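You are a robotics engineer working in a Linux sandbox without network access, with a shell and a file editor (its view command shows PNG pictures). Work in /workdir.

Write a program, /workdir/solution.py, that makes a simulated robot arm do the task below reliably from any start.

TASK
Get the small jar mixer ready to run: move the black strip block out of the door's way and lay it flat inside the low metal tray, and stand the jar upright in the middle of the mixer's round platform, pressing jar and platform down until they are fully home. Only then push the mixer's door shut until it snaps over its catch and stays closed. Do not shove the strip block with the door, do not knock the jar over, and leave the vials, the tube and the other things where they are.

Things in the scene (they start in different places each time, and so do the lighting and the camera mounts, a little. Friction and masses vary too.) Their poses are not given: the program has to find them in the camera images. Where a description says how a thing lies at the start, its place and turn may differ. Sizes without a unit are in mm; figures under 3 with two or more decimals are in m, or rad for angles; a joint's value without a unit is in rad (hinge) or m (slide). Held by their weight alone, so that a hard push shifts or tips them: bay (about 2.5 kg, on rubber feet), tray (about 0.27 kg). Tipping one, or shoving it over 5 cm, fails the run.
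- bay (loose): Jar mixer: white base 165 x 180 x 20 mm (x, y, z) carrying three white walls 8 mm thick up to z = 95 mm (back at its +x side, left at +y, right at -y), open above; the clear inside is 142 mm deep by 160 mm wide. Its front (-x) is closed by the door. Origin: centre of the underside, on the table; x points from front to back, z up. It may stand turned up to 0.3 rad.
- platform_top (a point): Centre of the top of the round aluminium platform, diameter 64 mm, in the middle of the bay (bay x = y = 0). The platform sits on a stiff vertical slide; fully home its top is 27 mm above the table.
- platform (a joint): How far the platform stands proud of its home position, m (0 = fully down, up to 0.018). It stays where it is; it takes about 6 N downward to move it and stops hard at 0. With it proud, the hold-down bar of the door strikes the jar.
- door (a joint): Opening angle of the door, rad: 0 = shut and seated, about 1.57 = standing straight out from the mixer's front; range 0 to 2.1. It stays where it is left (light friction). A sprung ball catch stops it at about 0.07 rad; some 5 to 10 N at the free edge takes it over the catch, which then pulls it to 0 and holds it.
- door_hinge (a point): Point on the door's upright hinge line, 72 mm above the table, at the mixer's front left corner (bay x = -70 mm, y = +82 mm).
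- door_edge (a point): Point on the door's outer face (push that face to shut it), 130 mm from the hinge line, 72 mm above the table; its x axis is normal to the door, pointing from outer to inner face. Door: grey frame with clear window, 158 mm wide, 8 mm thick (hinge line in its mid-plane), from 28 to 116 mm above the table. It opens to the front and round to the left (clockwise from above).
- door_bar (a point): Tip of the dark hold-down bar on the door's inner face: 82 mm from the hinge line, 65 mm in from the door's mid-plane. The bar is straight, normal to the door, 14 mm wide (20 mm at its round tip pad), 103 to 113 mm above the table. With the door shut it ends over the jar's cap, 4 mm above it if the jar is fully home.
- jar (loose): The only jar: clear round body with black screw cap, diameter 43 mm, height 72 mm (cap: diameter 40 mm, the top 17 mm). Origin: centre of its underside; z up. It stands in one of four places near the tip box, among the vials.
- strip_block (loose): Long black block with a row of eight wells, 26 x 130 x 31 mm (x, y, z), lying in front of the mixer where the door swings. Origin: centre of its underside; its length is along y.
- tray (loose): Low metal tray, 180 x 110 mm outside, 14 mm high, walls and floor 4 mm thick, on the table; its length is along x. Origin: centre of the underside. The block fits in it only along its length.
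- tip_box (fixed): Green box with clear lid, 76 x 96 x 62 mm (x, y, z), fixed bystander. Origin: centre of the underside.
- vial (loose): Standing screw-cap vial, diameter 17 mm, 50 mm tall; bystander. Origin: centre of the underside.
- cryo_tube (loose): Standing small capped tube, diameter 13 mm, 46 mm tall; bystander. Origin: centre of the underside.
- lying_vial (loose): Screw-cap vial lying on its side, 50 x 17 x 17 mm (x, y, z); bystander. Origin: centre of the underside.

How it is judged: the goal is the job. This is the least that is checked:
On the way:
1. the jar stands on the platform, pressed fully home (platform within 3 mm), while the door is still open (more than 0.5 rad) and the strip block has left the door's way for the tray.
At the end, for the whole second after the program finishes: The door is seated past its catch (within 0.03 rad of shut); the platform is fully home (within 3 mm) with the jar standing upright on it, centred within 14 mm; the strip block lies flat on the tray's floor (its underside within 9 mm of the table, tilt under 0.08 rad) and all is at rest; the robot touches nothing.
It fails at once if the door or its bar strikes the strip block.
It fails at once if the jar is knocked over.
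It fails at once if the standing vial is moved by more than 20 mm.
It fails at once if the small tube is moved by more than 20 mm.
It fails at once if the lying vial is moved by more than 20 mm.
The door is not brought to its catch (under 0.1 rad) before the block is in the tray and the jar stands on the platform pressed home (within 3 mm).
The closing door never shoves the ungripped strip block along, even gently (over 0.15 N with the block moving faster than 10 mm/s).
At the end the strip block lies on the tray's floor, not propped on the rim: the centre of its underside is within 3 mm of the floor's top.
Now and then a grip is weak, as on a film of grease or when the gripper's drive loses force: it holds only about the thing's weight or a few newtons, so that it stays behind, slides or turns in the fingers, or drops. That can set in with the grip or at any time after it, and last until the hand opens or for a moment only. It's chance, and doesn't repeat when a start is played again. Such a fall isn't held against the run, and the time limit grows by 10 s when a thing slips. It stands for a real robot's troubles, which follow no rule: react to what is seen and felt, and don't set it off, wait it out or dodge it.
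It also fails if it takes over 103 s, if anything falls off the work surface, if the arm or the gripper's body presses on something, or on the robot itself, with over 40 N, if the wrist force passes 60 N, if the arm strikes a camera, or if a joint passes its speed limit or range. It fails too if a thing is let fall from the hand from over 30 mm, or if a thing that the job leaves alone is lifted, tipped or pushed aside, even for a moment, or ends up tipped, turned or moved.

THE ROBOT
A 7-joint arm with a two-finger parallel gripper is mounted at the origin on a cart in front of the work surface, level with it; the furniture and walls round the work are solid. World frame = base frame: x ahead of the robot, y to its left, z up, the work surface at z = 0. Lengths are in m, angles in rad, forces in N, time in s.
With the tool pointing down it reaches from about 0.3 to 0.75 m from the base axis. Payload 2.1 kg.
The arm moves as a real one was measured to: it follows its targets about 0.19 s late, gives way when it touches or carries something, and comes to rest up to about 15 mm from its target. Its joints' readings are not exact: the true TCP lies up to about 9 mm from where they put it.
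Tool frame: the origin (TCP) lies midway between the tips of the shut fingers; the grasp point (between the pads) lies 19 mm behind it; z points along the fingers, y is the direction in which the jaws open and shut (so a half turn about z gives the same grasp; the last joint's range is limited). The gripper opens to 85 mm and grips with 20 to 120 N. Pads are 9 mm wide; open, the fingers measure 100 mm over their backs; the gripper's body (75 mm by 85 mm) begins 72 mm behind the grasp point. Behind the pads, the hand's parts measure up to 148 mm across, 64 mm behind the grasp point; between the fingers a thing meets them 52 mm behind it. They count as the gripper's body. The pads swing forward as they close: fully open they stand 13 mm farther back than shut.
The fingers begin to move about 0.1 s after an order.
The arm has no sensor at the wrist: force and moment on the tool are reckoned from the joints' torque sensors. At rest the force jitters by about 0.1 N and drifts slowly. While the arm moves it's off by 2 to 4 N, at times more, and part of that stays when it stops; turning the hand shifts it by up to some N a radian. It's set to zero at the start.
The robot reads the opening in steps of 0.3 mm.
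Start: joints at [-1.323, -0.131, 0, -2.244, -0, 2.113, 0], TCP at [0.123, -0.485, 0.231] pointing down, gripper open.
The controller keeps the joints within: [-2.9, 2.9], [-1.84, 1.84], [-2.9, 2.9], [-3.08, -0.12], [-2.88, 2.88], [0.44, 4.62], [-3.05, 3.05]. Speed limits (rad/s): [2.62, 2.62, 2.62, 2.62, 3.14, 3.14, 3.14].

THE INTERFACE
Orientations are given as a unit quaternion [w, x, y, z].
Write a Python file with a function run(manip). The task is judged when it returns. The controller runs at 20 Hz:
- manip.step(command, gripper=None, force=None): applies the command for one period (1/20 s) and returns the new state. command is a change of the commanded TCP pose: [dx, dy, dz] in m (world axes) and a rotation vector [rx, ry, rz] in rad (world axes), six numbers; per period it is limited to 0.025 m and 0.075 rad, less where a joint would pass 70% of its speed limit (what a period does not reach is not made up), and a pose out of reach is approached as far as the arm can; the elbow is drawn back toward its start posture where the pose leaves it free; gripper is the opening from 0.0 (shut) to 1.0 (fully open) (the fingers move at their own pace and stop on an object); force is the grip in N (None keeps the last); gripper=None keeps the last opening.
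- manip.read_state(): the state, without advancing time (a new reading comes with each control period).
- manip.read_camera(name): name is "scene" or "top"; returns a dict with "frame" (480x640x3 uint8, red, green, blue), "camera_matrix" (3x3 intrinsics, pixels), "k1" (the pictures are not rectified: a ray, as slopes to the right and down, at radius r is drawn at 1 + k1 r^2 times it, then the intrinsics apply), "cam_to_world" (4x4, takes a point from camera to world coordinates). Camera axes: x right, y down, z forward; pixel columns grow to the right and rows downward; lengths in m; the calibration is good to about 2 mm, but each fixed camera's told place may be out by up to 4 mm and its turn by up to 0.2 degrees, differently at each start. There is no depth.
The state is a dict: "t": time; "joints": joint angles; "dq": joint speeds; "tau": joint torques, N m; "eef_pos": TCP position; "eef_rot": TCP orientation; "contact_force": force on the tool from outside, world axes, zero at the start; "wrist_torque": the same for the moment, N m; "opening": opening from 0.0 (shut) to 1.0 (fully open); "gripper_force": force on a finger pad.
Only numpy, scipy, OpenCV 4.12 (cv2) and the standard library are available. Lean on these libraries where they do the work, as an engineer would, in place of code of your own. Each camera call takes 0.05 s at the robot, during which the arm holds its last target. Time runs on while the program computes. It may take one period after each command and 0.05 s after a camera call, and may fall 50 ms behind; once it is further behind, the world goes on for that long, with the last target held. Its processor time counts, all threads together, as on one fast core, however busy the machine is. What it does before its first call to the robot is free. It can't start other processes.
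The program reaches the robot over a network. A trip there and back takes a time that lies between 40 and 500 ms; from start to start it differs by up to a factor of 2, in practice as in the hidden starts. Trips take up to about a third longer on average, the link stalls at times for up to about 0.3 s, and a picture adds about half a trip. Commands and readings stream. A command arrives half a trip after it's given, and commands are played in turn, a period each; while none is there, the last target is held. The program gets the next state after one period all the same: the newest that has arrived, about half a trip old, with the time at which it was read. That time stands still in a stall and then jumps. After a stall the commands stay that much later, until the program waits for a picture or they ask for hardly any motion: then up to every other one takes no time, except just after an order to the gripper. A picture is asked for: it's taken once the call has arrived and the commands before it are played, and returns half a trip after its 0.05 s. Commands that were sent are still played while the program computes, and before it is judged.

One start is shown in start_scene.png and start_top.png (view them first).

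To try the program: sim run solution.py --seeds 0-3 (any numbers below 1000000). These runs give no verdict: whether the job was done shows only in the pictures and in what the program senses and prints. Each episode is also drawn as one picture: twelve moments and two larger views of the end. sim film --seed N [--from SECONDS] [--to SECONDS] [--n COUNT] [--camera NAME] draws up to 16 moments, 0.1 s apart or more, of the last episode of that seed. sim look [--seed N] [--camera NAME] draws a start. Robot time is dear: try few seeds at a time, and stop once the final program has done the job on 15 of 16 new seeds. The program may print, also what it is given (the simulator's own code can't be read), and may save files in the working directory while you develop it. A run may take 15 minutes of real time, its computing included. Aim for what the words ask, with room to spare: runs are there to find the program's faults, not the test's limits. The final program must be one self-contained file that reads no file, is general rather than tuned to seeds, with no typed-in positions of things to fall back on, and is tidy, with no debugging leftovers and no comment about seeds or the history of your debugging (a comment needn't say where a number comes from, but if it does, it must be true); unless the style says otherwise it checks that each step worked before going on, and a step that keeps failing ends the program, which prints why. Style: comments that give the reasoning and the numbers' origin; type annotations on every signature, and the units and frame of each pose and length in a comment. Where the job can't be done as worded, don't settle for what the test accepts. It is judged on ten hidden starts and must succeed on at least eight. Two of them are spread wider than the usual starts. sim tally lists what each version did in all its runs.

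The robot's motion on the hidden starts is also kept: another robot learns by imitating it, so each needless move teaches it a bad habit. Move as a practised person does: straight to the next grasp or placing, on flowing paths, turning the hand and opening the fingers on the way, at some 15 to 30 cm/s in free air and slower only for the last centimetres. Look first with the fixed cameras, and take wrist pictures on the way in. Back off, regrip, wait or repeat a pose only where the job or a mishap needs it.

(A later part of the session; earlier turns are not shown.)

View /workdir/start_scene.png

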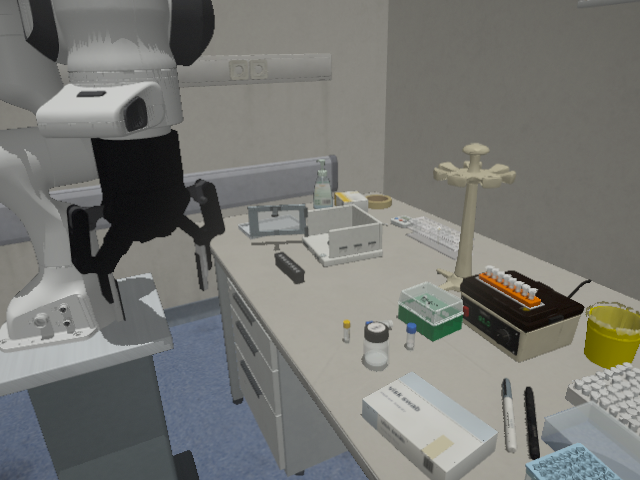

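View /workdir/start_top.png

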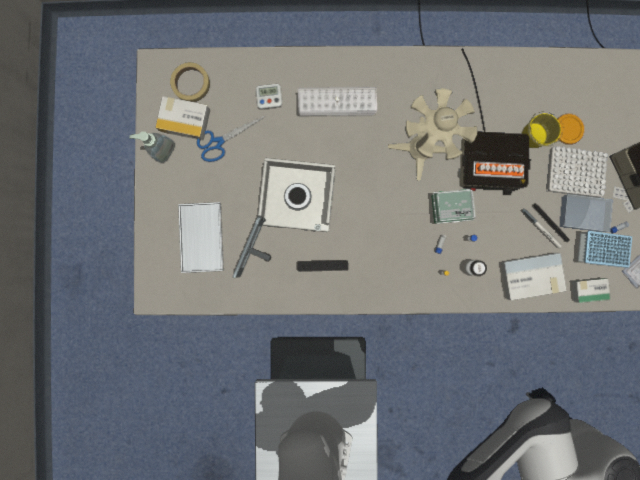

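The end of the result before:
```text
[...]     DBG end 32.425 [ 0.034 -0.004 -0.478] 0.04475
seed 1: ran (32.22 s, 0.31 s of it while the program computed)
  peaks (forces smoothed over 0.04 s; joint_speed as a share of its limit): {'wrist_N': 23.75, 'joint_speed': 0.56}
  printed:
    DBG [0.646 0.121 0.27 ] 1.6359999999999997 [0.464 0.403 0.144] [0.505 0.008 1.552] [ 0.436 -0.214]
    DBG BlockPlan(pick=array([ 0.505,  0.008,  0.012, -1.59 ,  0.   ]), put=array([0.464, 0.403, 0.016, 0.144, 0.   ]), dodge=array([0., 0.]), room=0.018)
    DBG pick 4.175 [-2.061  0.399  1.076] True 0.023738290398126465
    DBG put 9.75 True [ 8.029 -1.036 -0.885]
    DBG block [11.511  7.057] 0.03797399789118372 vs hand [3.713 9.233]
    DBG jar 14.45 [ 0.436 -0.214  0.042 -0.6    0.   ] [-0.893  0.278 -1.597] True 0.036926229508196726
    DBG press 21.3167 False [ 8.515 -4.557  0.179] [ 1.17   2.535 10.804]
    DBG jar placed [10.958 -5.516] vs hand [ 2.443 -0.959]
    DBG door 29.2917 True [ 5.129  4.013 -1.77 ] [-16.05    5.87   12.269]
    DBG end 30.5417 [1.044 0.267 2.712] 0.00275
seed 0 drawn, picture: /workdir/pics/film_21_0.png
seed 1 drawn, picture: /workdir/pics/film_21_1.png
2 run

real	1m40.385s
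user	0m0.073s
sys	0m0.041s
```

```bash
cd /workdir; cat > dev/lg.py <<'E'
import pickle,sys,numpy as np
from scipy.spatial.transform import Rotation as R
np.set_printoptions(suppress=True,linewidth=200,precision=1)
log,pics=pickle.load(open(f"data/r{sys.argv[1]}.pkl","rb"))
p=log[0][2]["eef_pos"].copy(); k=int(sys.argv[4]) if len(sys.argv)>4 else 2
for i,(c,g,s) in enumerate(log):
    p+=c[:3]
    if float(sys.argv[2])<s["t"]<float(sys.argv[3]) and (i%k==0 or g is not None): print(i,"%.2f"%s["t"],p*1000,s["eef_pos"]*1000,s["contact_force"],"%.1f %.0f"%(s["opening"]*85,s["gripper_force"]),R.from_quat(s["eef_rot"],scalar_first=True).as_euler("ZYX").round(3).tolist(),g if g is not None else "")
E
python3 dev/lg.py 0 3 33 3
```

View /workdir/pics/film_21_0.png

```text
51 3.02 [445.8   3.7 111. ] [405.3 -37.  168.3] [ 1.5 -0.  -2.2] 65.9 0 [-1.59, -0.023, -3.124] 
54 3.17 [447.1   4.1  74.1] [424.5 -12.  157. ] [ 3.   0.2 -0.8] 65.9 0 [-1.605, -0.011, -3.12] 
57 3.32 [448.1   5.7  45.6] [435.1  -2.8 131.9] [0.5 0.7 0.2] 65.9 0 [-1.611, -0.008, -3.121] 
60 3.46 [448.3   8.   26.3] [439.9  -2.   99. ] [0.1 1.7 1. ] 65.9 0 [-1.612, -0.005, -3.129] 
63 3.62 [447.7   9.4  15.4] [440.7  -0.9  62.2] [ 1.4 -2.4 -3.6] 65.9 0 [-1.611, 0.005, 3.141] 
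66 3.77 [448.   10.1  12.2] [438.7   2.4  35. ] [ 1.3 -0.9 -1.8] 65.9 0 [-1.61, 0.016, 3.13] 
69 3.92 [449.1  10.1  11.7] [437.5   6.3  18.8] [ 1.   0.3 -1.4] 65.9 0 [-1.609, 0.023, 3.124] 
72 4.07 [449.8   9.3  11.4] [438.1   8.6  12.5] [ 0.1  1.8 -0.6] 65.9 0 [-1.607, 0.023, 3.123] 
75 4.22 [450.    8.4  11.7] [440.1   9.3  11.9] [ 1.5  1.7 -0.6] 65.9 0 [-1.605, 0.018, 3.127] 
78 4.36 [449.6   7.6  11.7] [441.7   9.3  11.8] [ 1.2  0.5 -2.4] 65.9 0 [-1.603, 0.012, 3.132] 
81 4.52 [449.1   6.9  11.8] [442.6   8.6  11.4] [ 1.1  0.1 -1.6] 65.9 0 [-1.602, 0.008, 3.135] 
82 4.57 [448.9   6.8  11.9] [442.8   8.3  11.2] [ 1.3  0.1 -1.5] 65.9 0 [-1.602, 0.007, 3.136] 0.0
84 4.67 [448.9   6.8  11.9] [443.1   7.7  11. ] [ 0.4  0.1 -1.9] 65.9 0 [-1.602, 0.005, 3.137] 
87 4.82 [448.9   6.8  11.9] [443.4   6.8  10.6] [ 0.7  0.1 -1.7] 62.5 0 [-1.602, 0.002, 3.139] 
90 4.95 [448.9   6.8  11.9] [443.6   6.2  10.3] [ 0.6  0.3 -2.2] 42.7 0 [-1.602, -0.0, 3.139] 
93 5.12 [448.9   6.8  11.9] [444.5   5.7  11. ] [ 0.5 -0.1 -2.1] 23.7 50 [-1.6, -0.004, -3.141] 
96 5.78 [448.9   6.8  12.2] [444.4   4.9  10.4] [-0.8 -0.5  1.6] 23.7 51 [-1.597, -0.011, -3.141] 
99 5.93 [447.4   7.2  17.6] [444.4   4.9  10.4] [-0.8 -0.3  1.4] 23.7 51 [-1.597, -0.011, -3.141] 
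102 6.08 [446.4   7.5  34.8] [444.4   4.9  10.4] [-0.6 -0.2 -0.7] 23.7 51 [-1.599, -0.011, -3.141] 
105 6.23 [445.7   7.6  63.6] [445.1   5.9  11.5] [ 1.  -1.3 -4.1] 23.7 50 [-1.609, -0.005, -3.139] 
108 6.38 [444.2   7.2 100. ] [447.6   7.1  20.1] [ 2.3 -0.  -3.1] 23.7 50 [-1.614, 0.005, -3.134] 
111 6.53 [443.    8.4 138.2] [447.3   6.1  42.8] [ 1.4 -1.1 -4.1] 23.7 50 [-1.615, 0.005, -3.137] 
114 6.68 [447.   19.5 165.3] [447.1   4.1  79. ] [ 1.2  1.1 -3.8] 23.7 50 [-1.611, -0.002, -3.14] 
117 6.83 [458.   45.  174.3] [447.    3.9 118.5] [ 1.6 -0.2 -2.7] 23.7 50 [-1.6, -0.012, -3.137] 
120 6.98 [472.1  76.4 175.2] [448.9  12.  154.5] [-0.9 -0.7 -2.3] 23.7 50 [-1.548, -0.02, -3.126] 
123 7.13 [487.6 108.3 175.3] [455.2  33.7 171.1] [-0.3  0.8 -0.7] 23.7 50 [-1.436, -0.023, -3.117] 
126 7.28 [504.4 139.6 174.5] [464.2  64.1 175.6] [-0.6 -0.4 -2.1] 23.7 50 [-1.288, -0.02, -3.114] 
129 7.42 [522.2 170.5 173.7] [475.9  95.2 175.4] [-2.9  0.4 -4.1] 23.7 50 [-1.138, -0.011, -3.116] 
132 7.58 [539.9 201.3 173.5] [492.2 130.3 174.1] [-2.7  0.7 -3.5] 23.7 50 [-0.968, 0.004, -3.118] 
135 7.72 [556.9 231.6 172.9] [508.6 159.7 173.1] [-4.8  0.8 -4.2] 23.7 50 [-0.813, 0.01, -3.121] 
138 7.88 [570.1 255.8 164.1] [526.3 189.8 172.3] [-5.8 -0.5 -1.3] 23.7 50 [-0.648, 0.01, -3.124] 
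141 8.03 [575.8 266.3 137.3] [544.3 221.6 171.6] [-6.3 -0.4 -1.5] 23.7 50 [-0.477, 0.008, -3.128] 
144 8.18 [577.  267.9 100.5] [559.  248.1 165.3] [-7.5 -1.7 -0.5] 23.7 50 [-0.346, 0.005, -3.13] 
147 8.33 [577.8 268.4  68.7] [563.7 262.2 143.9] [-8.8 -2.9  1.8] 23.7 50 [-0.275, 0.018, -3.141] 
150 8.48 [579.5 269.2  47. ] [565.7 265.4 108.8] [-7.3 -2.9 -1.5] 23.7 50 [-0.251, 0.027, 3.135] 
153 8.62 [580.2 269.9  36.8] [568.2 265.2  76.1] [-9.  -4.1 -3.1] 23.7 50 [-0.245, 0.031, 3.133] 
156 8.78 [580.2 269.9  36.8] [570.6 265.5  45.1] [-8.2 -2.8 -2.3] 23.7 50 [-0.239, 0.029, 3.134] 
159 8.93 [580.2 269.9  27.3] [571.6 266.7  31.1] [-9.5 -2.5 -2.8] 23.7 50 [-0.235, 0.024, 3.135] 
162 9.08 [580.2 269.9  22. ] [572.4 267.2  29.5] [-11.   -4.   -1.6] 23.7 50 [-0.232, 0.019, 3.133] 
165 9.23 [580.2 269.9  17.5] [573.6 266.7  28. ] [-10.5  -3.6  -0.8] 23.7 50 [-0.23, 0.013, 3.13] 
168 9.38 [580.2 269.9  13. ] [574.2 266.   23.5] [-8.3 -2.3 -1.5] 23.7 50 [-0.229, 0.01, 3.128] 
171 9.53 [580.2 269.9   8.6] [574.3 265.1  17.4] [-8.  -3.5 -2.8] 23.7 50 [-0.227, 0.008, 3.125] 
174 9.68 [580.2 269.9   4.9] [575.5 265.3  15.5] [-10.6  -4.8   2.4] 23.7 51 [-0.225, 0.003, 3.125] 
177 9.83 [580.2 269.9   3.2] [576.4 265.4  15.3] [-10.8  -5.2   5.2] 23.7 51 [-0.223, -0.002, 3.124] 
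180 9.98 [580.2 269.9   3.2] [576.8 265.6  15.2] [-11.9  -6.4   9.7] 23.7 52 [-0.222, -0.004, 3.123] 
183 10.13 [580.2 269.9  15.2] [577.1 265.8  15.2] [-11.8  -5.6  10.4] 23.7 52 [-0.222, -0.004, 3.124] 
184 10.18 [580.2 269.9  15.2] [577.2 265.8  15.2] [-11.9  -5.6  10.3] 23.7 52 [-0.222, -0.004, 3.125] 0.5176470588235293
186 10.28 [580.2 269.9  15.2] [577.3 265.9  15.3] [-11.   -5.5   7.1] 23.7 51 [-0.222, -0.004, 3.125] 
189 10.42 [580.2 269.9  15.2] [577.4 265.8  15.4] [-9.7 -4.9  0.3] 27.4 0 [-0.222, -0.004, 3.125] 
192 10.58 [578.3 270.8  18.3] [577.5 265.1  15.1] [-9.2 -4.   0.2] 44.0 0 [-0.222, -0.003, 3.125] 
195 10.73 [576.4 271.9  36.2] [577.4 264.9  14.9] [-9.2 -4.1  0.3] 44.0 0 [-0.223, -0.003, 3.124] 
198 10.88 [575.2 272.5  71.1] [576.7 266.3  14.9] [-9.5 -3.1  0.8] 44.0 0 [-0.225, 0.0, 3.128] 
201 11.02 [574.  271.8 111.1] [578.3 269.1  20.3] [-8.8 -3.2 -3.2] 44.0 0 [-0.228, -0.003, 3.137] 
204 11.18 [569.9 263.5 144.2] [581.3 271.5  47.2] [-9.1 -2.8 -4.2] 44.0 0 [-0.231, -0.011, -3.137] 
205 11.23 [567.7 257.1 151.6] [581.4 271.5  59.9] [-9.7 -2.7 -3. ] 44.0 0 [-0.232, -0.012, -3.136] 0.9411764705882353
207 11.32 [562.2 238.3 159.8] [581.3 271.   83.9] [-8.2 -3.  -2.3] 44.0 0 [-0.233, -0.014, -3.136] 
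210 11.48 [552.8 201.4 162.3] [578.4 265.4 131.2] [-9.5 -2.1 -1.3] 49.9 0 [-0.228, -0.017, -3.137] 
213 11.62 [543.1 161.6 161.7] [574.9 249.8 156.2] [-9.9 -0.6  1.2] 71.0 0 [-0.209, -0.019, -3.14] 
216 11.78 [533.1 122.2 160.8] [566.7 213.5 161.4] [-7.2 -1.7 -1.3] 79.9 0 [-0.177, -0.009, 3.135] 
219 11.93 [523.7  82.7 161.7] [554.9 168.5 157.5] [-7.6 -1.9 -0.8] 79.9 0 [-0.145, 0.014, 3.124] 
222 12.08 [515.1  43.  163.5] [543.7 125.4 155.3] [-9.5 -2.5  0.7] 79.9 0 [-0.11, 0.029, 3.123] 
225 12.23 [506.8   3.4 164.9] [533.4  85.5 155.7] [-10.   -3.    0.3] 79.9 0 [-0.072, 0.031, 3.127] 
228 12.37 [498.9 -36.3 165.6] [524.5  50.3 157.6] [-10.4  -3.4   1.2] 79.9 0 [-0.038, 0.027, 3.133] 
231 12.52 [491.3 -76.2 165.8] [514.5  10.2 160.1] [-9.1 -3.6 -1.6] 79.9 0 [-0.0, 0.02, 3.139] 
234 12.68 [ 484.2 -116.1  165.5] [504.1 -31.9 161.9] [-10.4  -4.2  -1.2] 79.9 0 [0.038, 0.014, -3.138] 
237 12.83 [ 477.4 -156.1  165.1] [494.3 -73.3 162.6] [-9.1 -5.6  0.1] 79.9 0 [0.077, 0.008, -3.134] 
240 12.98 [ 470.7 -196.   164.6] [ 485.7 -112.6  162.7] [-9.5 -5.2 -1.2] 79.9 0 [0.114, 0.004, -3.131] 
243 13.12 [ 464.1 -236.   164.2] [ 476.7 -149.2  162.8] [-10.9  -5.5  -0.3] 79.9 0 [0.15, -0.0, -3.131] 
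246 13.28 [ 458.7 -274.2  161.8] [ 464.7 -188.3  163.6] [-11.1  -7.9  -1.5] 79.9 0 [0.19, -0.007, -3.131] 
249 13.43 [ 456.6 -301.   147.2] [ 456.1 -225.6  165.3] [-12.2  -4.6  -1.1] 79.9 0 [0.228, -0.015, -3.133] 
252 13.57 [ 457.3 -310.1  115.4] [ 450.6 -260.7  165. ] [-10.   -8.1  -0.4] 79.9 0 [0.261, -0.02, -3.136] 
255 13.72 [ 458.9 -310.7   82.8] [ 446.6 -290.4  156.9] [-9.  -6.5 -1. ] 79.9 0 [0.287, -0.02, -3.136] 
258 13.88 [ 459.9 -310.8   60.6] [ 446.6 -306.7  130.7] [-11.6  -4.4   1.1] 79.9 0 [0.3, -0.015, -3.138] 
261 14.03 [ 460.3 -311.2   46.9] [ 449.2 -308.9   97.5] [-10.4  -6.2  -2.3] 79.9 0 [0.307, -0.004, -3.138] 
264 14.17 [ 460.  -312.1   41.7] [ 451.4 -306.7   67.9] [-10.2  -6.8  -0. ] 79.9 0 [0.311, 0.008, -3.136] 
267 14.58 [ 459.8 -313.5   41.2] [ 452.  -309.2   39.9] [-11.1  -7.6  -1.2] 79.9 0 [0.306, 0.012, -3.137] 
268 14.64 [ 459.7 -313.4   41.4] [ 452.  -310.1   40.1] [-10.9  -8.2  -1.7] 79.9 0 [0.305, 0.01, -3.138] 0.0
270 14.73 [ 459.7 -313.4   41.4] [ 452.3 -311.    40.6] [-10.9  -7.2  -1.8] 79.9 0 [0.305, 0.009, -3.138] 
273 14.88 [ 459.7 -313.4   41.4] [ 453.  -311.1   40.8] [-10.3  -7.5  -1.9] 71.7 0 [0.304, 0.007, -3.138] 
276 15.04 [ 459.7 -313.4   41.4] [ 453.8 -310.9   40.7] [-10.8  -7.5  -1.2] 48.0 0 [0.304, 0.004, -3.138] 
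279 15.18 [ 459.7 -313.4   41.4] [ 455.6 -311.4   42. ] [-11.7  -8.   -2.2] 37.2 60 [0.303, -0.001, -3.139] 
282 15.81 [ 458.9 -313.4   42.2] [ 456.1 -311.1   41.4] [-12.3  -8.2   1.6] 37.2 61 [0.3, -0.007, -3.134] 
285 15.97 [ 457.2 -313.2   48.4] [ 456.1 -311.1   41.4] [-12.2  -8.1   1.4] 37.2 61 [0.3, -0.007, -3.134] 
288 16.12 [ 456.1 -313.1   67.9] [ 456.1 -311.1   41.4] [-12.1  -7.9   0.1] 37.2 60 [0.3, -0.008, -3.133] 
291 16.27 [ 455.2 -313.   101.8] [ 456.3 -311.5   42.1] [-11.6  -7.8  -2.7] 37.2 60 [0.303, -0.008, -3.135] 
294 16.40 [ 454.5 -310.9  140. ] [ 458.1 -313.2   49.7] [-12.2  -7.6  -4.8] 37.2 60 [0.311, -0.01, 3.14] 
297 16.56 [ 459.2 -298.6  167.5] [ 458.9 -313.6   77.2] [-10.   -6.4  -4. ] 37.2 60 [0.315, -0.009, 3.139] 
300 16.72 [ 471.2 -270.4  176.9] [ 460.3 -312.9  116.4] [-11.5  -6.2  -4.5] 37.2 60 [0.314, -0.015, 3.136] 
303 16.87 [ 487.2 -235.6  178.5] [ 461.2 -306.1  148.2] [-10.1  -8.4  -0.6] 37.2 60 [0.311, -0.018, 3.138] 
306 17.02 [ 504.7 -200.1  180.5] [ 468.6 -286.8  168.4] [-11.9  -8.   -0.5] 37.2 60 [0.305, -0.02, 3.139] 
309 17.16 [ 522.8 -163.8  180.9] [ 483.  -256.3  174.2] [-11.4  -7.9  -2.7] 37.2 60 [0.302, -0.018, 3.141] 
312 17.32 [ 541.  -127.5  181.1] [ 501.  -214.5  173.7] [-11.6  -7.2  -2.6] 37.2 60 [0.303, -0.011, -3.139] 
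315 17.46 [560.5 -91.8 182.1] [ 514.8 -177.3  174.2] [-12.4  -9.2  -3.1] 37.2 60 [0.304, -0.007, -3.138] 
318 17.62 [581.1 -56.7 182.4] [ 530.5 -138.4  176.5] [-12.1  -7.3  -3.9] 37.2 60 [0.304, -0.004, -3.139] 
321 17.77 [601.3 -22.6 181.3] [ 547.3 -103.2  178.4] [-12.   -5.9  -3. ] 37.2 60 [0.302, -0.003, -3.14] 
324 17.92 [616.7   3.  175.9] [565.9 -68.6 179.6] [-10.1  -6.4  -2.1] 37.2 60 [0.301, -0.001, -3.141] 
327 18.07 [623.2  12.4 162.4] [585.3 -34.5 179.6] [-10.2  -4.8  -1.8] 37.2 60 [0.301, 0.0, -3.141] 
330 18.21 [624.8  13.1 144.8] [602.3  -5.7 176.8] [-12.7  -6.1  -2.7] 37.2 60 [0.301, 0.001, -3.141] 
333 18.37 [625.7  13.3 127.2] [613.7  13.8 166.5] [-11.   -7.7  -1.1] 37.2 60 [0.302, 0.006, -3.139] 
336 18.52 [626.9  13.5 110.3] [614.5  17.4 150.2] [-10.   -7.1  -0.1] 37.2 60 [0.3, 0.024, -3.132] 
339 18.66 [628.   13.7 105.6] [616.   15.9 133.6] [-11.4  -5.4  -2.9] 37.2 60 [0.298, 0.03, -3.129] 
342 18.81 [628.   13.7 101.6] [619.5  14.5 116.7] [-10.2  -6.   -2.2] 37.2 60 [0.296, 0.028, -3.129] 
345 18.97 [628.   13.7  93.9] [622.1  14.7 102.7] [-8.8 -8.2 -2.9] 37.2 60 [0.296, 0.024, -3.129] 
348 19.12 [628.   13.7  89.1] [622.8  15.1  99.2] [-8.9 -7.2 -1.7] 37.2 60 [0.297, 0.024, -3.131] 
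351 19.27 [628.   13.7  84.6] [623.3  15.1  96.3] [-9.5 -6.4 -2.2] 37.2 60 [0.298, 0.021, -3.134] 
354 19.42 [628.   13.7  80.1] [623.   14.8  90.7] [-10.8  -6.9  -3.1] 37.2 60 [0.298, 0.021, -3.135] 
357 19.56 [628.   13.7  75.6] [622.9  14.5  85.5] [-8.6 -5.2 -1.6] 37.2 60 [0.297, 0.022, -3.136] 
360 19.70 [628.   13.7  71.1] [623.4  14.4  83.6] [-9.8 -4.9  2.2] 37.2 61 [0.298, 0.021, -3.138] 
363 19.85 [628.   13.7  66.6] [623.8  14.3  83. ] [-10.2  -5.    2.9] 37.2 61 [0.298, 0.02, -3.14] 
366 20.02 [628.   13.7  62.1] [623.9  14.3  79.5] [-10.6  -4.5   2.9] 37.2 61 [0.299, 0.019, -3.141] 
369 20.17 [628.   13.7  57.6] [623.9  14.3  74.7] [-10.5  -4.4   3. ] 37.2 61 [0.299, 0.019, 3.141] 
372 20.31 [628.   13.7  53.1] [624.   14.3  70. ] [-11.   -5.9   1.9] 37.2 61 [0.299, 0.019, 3.141] 
375 20.47 [628.   13.7  50.2] [624.7  14.3  68.4] [-11.  -7.   6.] 37.2 61 [0.3, 0.018, 3.139] 
378 20.61 [628.   13.7  47.6] [625.   14.2  68.4] [-11.   -6.8   7.6] 37.2 61 [0.3, 0.017, 3.137] 
381 20.75 [628.   13.7  47.6] [625.5  14.1  68.4] [-11.   -6.5   9.2] 37.2 61 [0.3, 0.016, 3.136] 
384 20.90 [628.   13.7  47.6] [625.8  14.1  68.4] [-11.8  -6.6  10.1] 37.2 61 [0.301, 0.014, 3.134] 
387 21.07 [628.   13.7  47.6] [626.   14.   68.4] [-11.9  -6.4  10.4] 37.2 61 [0.301, 0.014, 3.133] 
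390 21.22 [628.   13.7  47.6] [626.1  14.   68.4] [-11.8  -6.3  11. ] 37.2 61 [0.302, 0.014, 3.132] 
393 21.37 [628.   13.7  47.6] [626.1  14.1  68.4] [-12.3  -5.9  11.8] 37.2 62 [0.302, 0.014, 3.132] 
396 21.50 [628.   13.7  47.6] [626.2  14.1  68.4] [-12.2  -5.6  11.6] 37.2 62 [0.302, 0.014, 3.131] 
399 22.15 [628.   13.7  62.5] [626.4  14.1  68.4] [-12.4  -5.1  12. ] 37.2 62 [0.303, 0.014, 3.129] 
401 22.15 [628.   13.7  69.9] [626.4  14.1  68.4] [-12.4  -5.1  12. ] 37.2 62 [0.303, 0.014, 3.129] 0.823529411764706
402 22.38 [628.   13.7  69.9] [626.4  14.1  68.4] [-12.1  -5.2  12. ] 37.2 62 [0.303, 0.014, 3.129] 
405 22.52 [628.   13.7  69.9] [626.4  14.1  68.4] [-12.1  -5.2  11.7] 37.2 62 [0.303, 0.014, 3.129] 
408 22.68 [628.   13.7  69.9] [626.6  13.7  68.9] [-10.1  -6.4  -1.1] 38.0 45 [0.303, 0.014, 3.128] 
411 22.82 [627.   14.6  71. ] [626.5  11.8  68.6] [-9.6 -5.  -1.3] 59.3 0 [0.3, 0.014, 3.127] 
414 22.97 [625.   17.1  82.5] [626.5  10.8  68.6] [-9.7 -5.9 -0.7] 69.9 0 [0.299, 0.015, 3.126] 
417 23.12 [623.6  19.1 112.1] [626.5  10.8  68.6] [-9.7 -6.1 -0.4] 69.9 0 [0.299, 0.015, 3.125] 
420 23.27 [618.6  26.3 144.5] [626.5  11.5  68.6] [-10.4  -5.6  -1.1] 69.9 0 [0.299, 0.015, 3.126] 
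421 23.32 [614.9  31.7 152. ] [626.6  12.   68.9] [-10.1  -5.7  -1.6] 69.9 0 [0.298, 0.014, 3.127] 0.0
423 23.43 [603.7  47.6 160.5] [628.1  13.2  72.6] [-10.5  -6.   -2. ] 69.9 0 [0.297, 0.008, 3.128] 
426 23.57 [581.9  77.6 163.9] [629.4  14.9  92.3] [-9.8 -8.8 -3.3] 69.9 0 [0.294, -0.003, 3.128] 
429 23.72 [560.5 106.9 169.9] [629.2  19.6 125. ] [-9.8 -8.2 -1.4] 64.1 0 [0.284, -0.019, 3.131] 
432 23.87 [536.3 139.  173.2] [622.4  35.7 154.1] [-10.5  -8.   -0.1] 41.7 0 [0.238, -0.05, 3.134] 
435 24.02 [511.5 172.1 167.5] [601.3  68.1 163.7] [-7.7 -5.4 -1.9] 18.2 0 [0.154, -0.088, 3.14] 
438 24.06 [490.9 200.2 159. ] [596.1  76.4 163.9] [-9.9 -6.7 -3.5] 13.2 0 [0.133, -0.098, -3.14] 
441 24.32 [481.5 214.3 137.5] [550.4 138.  165.8] [-9.3 -5.8  0.5] 0.0 0 [-0.045, -0.18, -3.133] 
444 24.48 [478.  216.7 112.9] [523.  168.7 163.9] [-10.9  -1.4  -2.9] 0.0 0 [-0.131, -0.232, -3.14] 
447 24.62 [476.1 220.8  96.5] [501.5 189.9 158.7] [-8.2 -2.8 -2.5] 0.0 0 [-0.206, -0.279, 3.138] 
450 24.77 [476.  226.1  85.2] [485.6 206.1 148.1] [-9.8 -0.5 -3.3] 0.0 0 [-0.261, -0.321, 3.133] 
453 24.93 [479.6 224.6  79.4] [475.5 211.9 128.7] [-8.4 -2.  -3. ] 0.0 0 [-0.288, -0.354, 3.133] 
456 25.52 [482.6 222.4  75.9] [473.1 215.9  76.7] [-8.2 -1.7 -2. ] 0.0 0 [-0.325, -0.365, -3.139] 
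459 25.68 [482.1 222.9  76.5] [475.8 214.3  75.6] [-7.2 -2.5 -2.3] 0.0 0 [-0.329, -0.365, -3.137] 
462 25.82 [475.6 212.8  75.3] [476.4 214.8  75.8] [-7.9 -2.5 -1.7] 0.0 0 [-0.329, -0.365, -3.136] 
465 25.98 [465.7 193.9  73.4] [476.6 215.5  76. ] [-7.9 -2.4 -1.1] 0.0 0 [-0.326, -0.366, -3.135] 
468 26.12 [455.9 172.   72.3] [475.6 211.2  73.4] [-6.8 -1.8 -1.8] 0.0 0 [-0.321, -0.362, -3.135] 
471 26.27 [448.7 149.2  73.2] [469.8 197.4  67. ] [-8.5 -0.8 -3.2] -0.0 1 [-0.313, -0.352, -3.136] 
474 26.43 [445.3 125.7  74.8] [461.7 180.7  67. ] [-9.3 -2.6 -1. ] -0.0 1 [-0.304, -0.351, -3.134] 
477 26.57 [446.1 102.   75. ] [453.8 156.3  66.9] [-8.  -1.7 -3. ] -0.0 0 [-0.297, -0.349, -3.14] 
480 26.72 [450.6  79.1  75.4] [449.6 131.7  67.4] [-7.6 -1.9 -4.4] -0.0 0 [-0.294, -0.347, 3.141] 
483 26.87 [459.1  57.3  75.9] [448.6 107.3  68.5] [-8.9 -2.4 -4.2] -0.0 0 [-0.292, -0.346, 3.141] 
486 26.92 [472.1  37.6  76.1] [449.   99.5  68.9] [-8.2 -2.  -4.5] -0.0 0 [-0.292, -0.346, 3.141] 
489 27.18 [488.2  21.1  76.1] [457.2  61.5  71.3] [-6.8 -1.2 -3.4] -0.0 0 [-0.285, -0.352, 3.14] 
492 27.32 [498.   12.6  75.3] [459.5  53.2  72.1] [-6.6 -1.  -5.4] -0.0 0 [-0.283, -0.354, 3.138] 
495 27.47 [498.   12.6  75.3] [462.5  45.8  73.5] [-9.2 -0.4 -3.2] -0.0 0 [-0.276, -0.354, 3.138] 
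498 27.62 [498.   12.6  75.3] [473.1  28.5  76.5] [-9.9 -1.1 -5. ] -0.0 0 [-0.279, -0.354, -3.142] 
501 27.77 [502.    9.7  75.3] [485.4  14.5  77.6] [-8.6 -4.  -3.7] -0.0 0 [-0.281, -0.354, -3.141] 
504 27.91 [509.9   5.   75.3] [490.5  10.2  76. ] [-9.2 -1.6 -2.7] -0.0 0 [-0.28, -0.353, 3.14] 
507 28.07 [509.9   5.   75.3] [490.5  10.3  74.4] [-9.4 -2.1 -3.2] 0.0 0 [-0.279, -0.351, 3.14] 
510 28.23 [509.9   5.   75.3] [491.4   9.5  74.5] [-10.7  -1.9  -4.1] -0.0 0 [-0.28, -0.35, 3.141] 
513 28.38 [514.5   3.2  75.3] [496.8   5.4  75. ] [-7.5 -1.7 -3. ] -0.0 0 [-0.28, -0.349, -3.142] 
516 28.42 [518.7   1.6  75.3] [498.3   4.3  75. ] [-7.7 -1.7 -3.2] -0.0 0 [-0.28, -0.349, 3.141] 
519 28.68 [518.7   1.6  75.3] [502.    2.1  74.7] [-7.  -1.8 -3.4] 0.0 0 [-0.28, -0.351, 3.14] 
522 28.82 [522.9   0.   75.3] [503.7   1.1  74.8] [-8.2 -0.8 -4. ] 0.0 0 [-0.28, -0.35, 3.141] 
525 28.98 [527.1  -1.6  75.3] [506.4  -0.4  74.8] [-8.6 -2.2 -3.1] 0.0 0 [-0.28, -0.35, 3.141] 
528 29.12 [529.9  -2.6  75.3] [509.   -1.8  74.7] [-8.4 -3.2 -2.9] 0.0 0 [-0.28, -0.35, 3.141] 
531 29.27 [531.3  -3.2  75.3] [511.   -2.3  74.7] [-8.4 -3.2 -3.8] 0.0 0 [-0.281, -0.35, -3.141] 
534 29.42 [534.1  -4.2  75.3] [514.3  -3.4  74.8] [-8.3 -3.1 -4.2] 0.0 0 [-0.281, -0.35, -3.14] 
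537 29.57 [538.3  -5.8  75.3] [518.4  -5.   74.8] [-9.9 -2.1 -3.8] 0.0 0 [-0.281, -0.351, -3.139] 
540 29.73 [542.6  -7.4  75.3] [521.6  -6.   74.7] [-7.8 -2.4 -4.8] 0.0 0 [-0.281, -0.352, -3.139] 
543 29.88 [544.   -7.9  75.3] [522.7  -6.4  74.6] [-12.3  -0.9  -1.6] 0.0 2 [-0.281, -0.351, -3.138] 
546 30.02 [544.   -7.9  75.3] [522.9  -6.5  74.7] [-13.3  -0.7  -1.2] 0.0 3 [-0.281, -0.35, -3.137] 
549 30.15 [544.   -7.9  75.3] [523.2  -6.6  74.7] [-15.2  -0.4   0.5] 0.0 4 [-0.281, -0.348, -3.135] 
552 30.15 [545.4  -8.4  75.3] [523.2  -6.6  74.7] [-15.2  -0.4   0.5] 0.0 4 [-0.281, -0.348, -3.135] 
555 30.48 [545.4  -8.4  75.3] [523.5  -6.8  74.8] [-17.5   0.3   1.9] 0.0 5 [-0.281, -0.346, -3.133] 
558 30.62 [545.4  -8.4  75.3] [523.5  -6.8  74.8] [-17.7   0.5   2.2] 0.0 5 [-0.281, -0.346, -3.133] 
561 30.77 [545.4  -8.4  75.3] [523.6  -6.9  74.8] [-18.6   1.    3.1] 0.0 6 [-0.281, -0.346, -3.132] 
564 30.93 [545.4  -8.4  75.3] [523.7  -7.   74.8] [-16.9   1.    2.8] 0.0 5 [-0.281, -0.345, -3.132] 
567 31.07 [545.4  -8.4  75.3] [523.7  -7.   74.8] [-16.8   1.2   2.6] 0.0 5 [-0.28, -0.345, -3.131] 
570 31.23 [545.4  -8.4  75.3] [523.7  -7.   74.8] [-16.9   1.1   2.7] 0.0 5 [-0.28, -0.345, -3.131] 
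573 31.38 [550.8 -10.2  74.3] [523.8  -7.   74.8] [-17.1   0.8   2.6] 0.0 5 [-0.281, -0.345, -3.131] 
576 31.52 [550.1 -10.3  75. ] [523.8  -7.   74.8] [-17.4   0.6   2.7] 0.0 5 [-0.281, -0.345, -3.131] 
579 31.68 [537.7  -7.   79.5] [523.8  -6.9  74.8] [-17.7   0.4   3. ] 0.0 5 [-0.281, -0.345, -3.13] 
582 31.82 [520.   -2.1  91.4] [524.   -7.   74.8] [-20.4   0.6   5.7] 0.0 7 [-0.282, -0.345, -3.13] 
585 31.82 [494.    5.4 112.9] [524.   -7.   74.8] [-20.4   0.6   5.7] 0.0 7 [-0.282, -0.345, -3.13] 
588 32.12 [471.6  12.  132.4] [525.8  -7.7  74.9] [-11.   -1.4  -0.9] 0.0 2 [-0.281, -0.345, -3.133] 
591 32.27 [461.5  14.7 139.5] [525.7  -6.9  75.7] [-6.5 -2.2 -3.2] 0.0 0 [-0.279, -0.349, -3.136] 
594 32.42 [458.4  14.5 139.6] [519.6  -1.5  85. ] [-6.3 -1.9 -6.2] 0.0 0 [-0.279, -0.355, -3.136]
```

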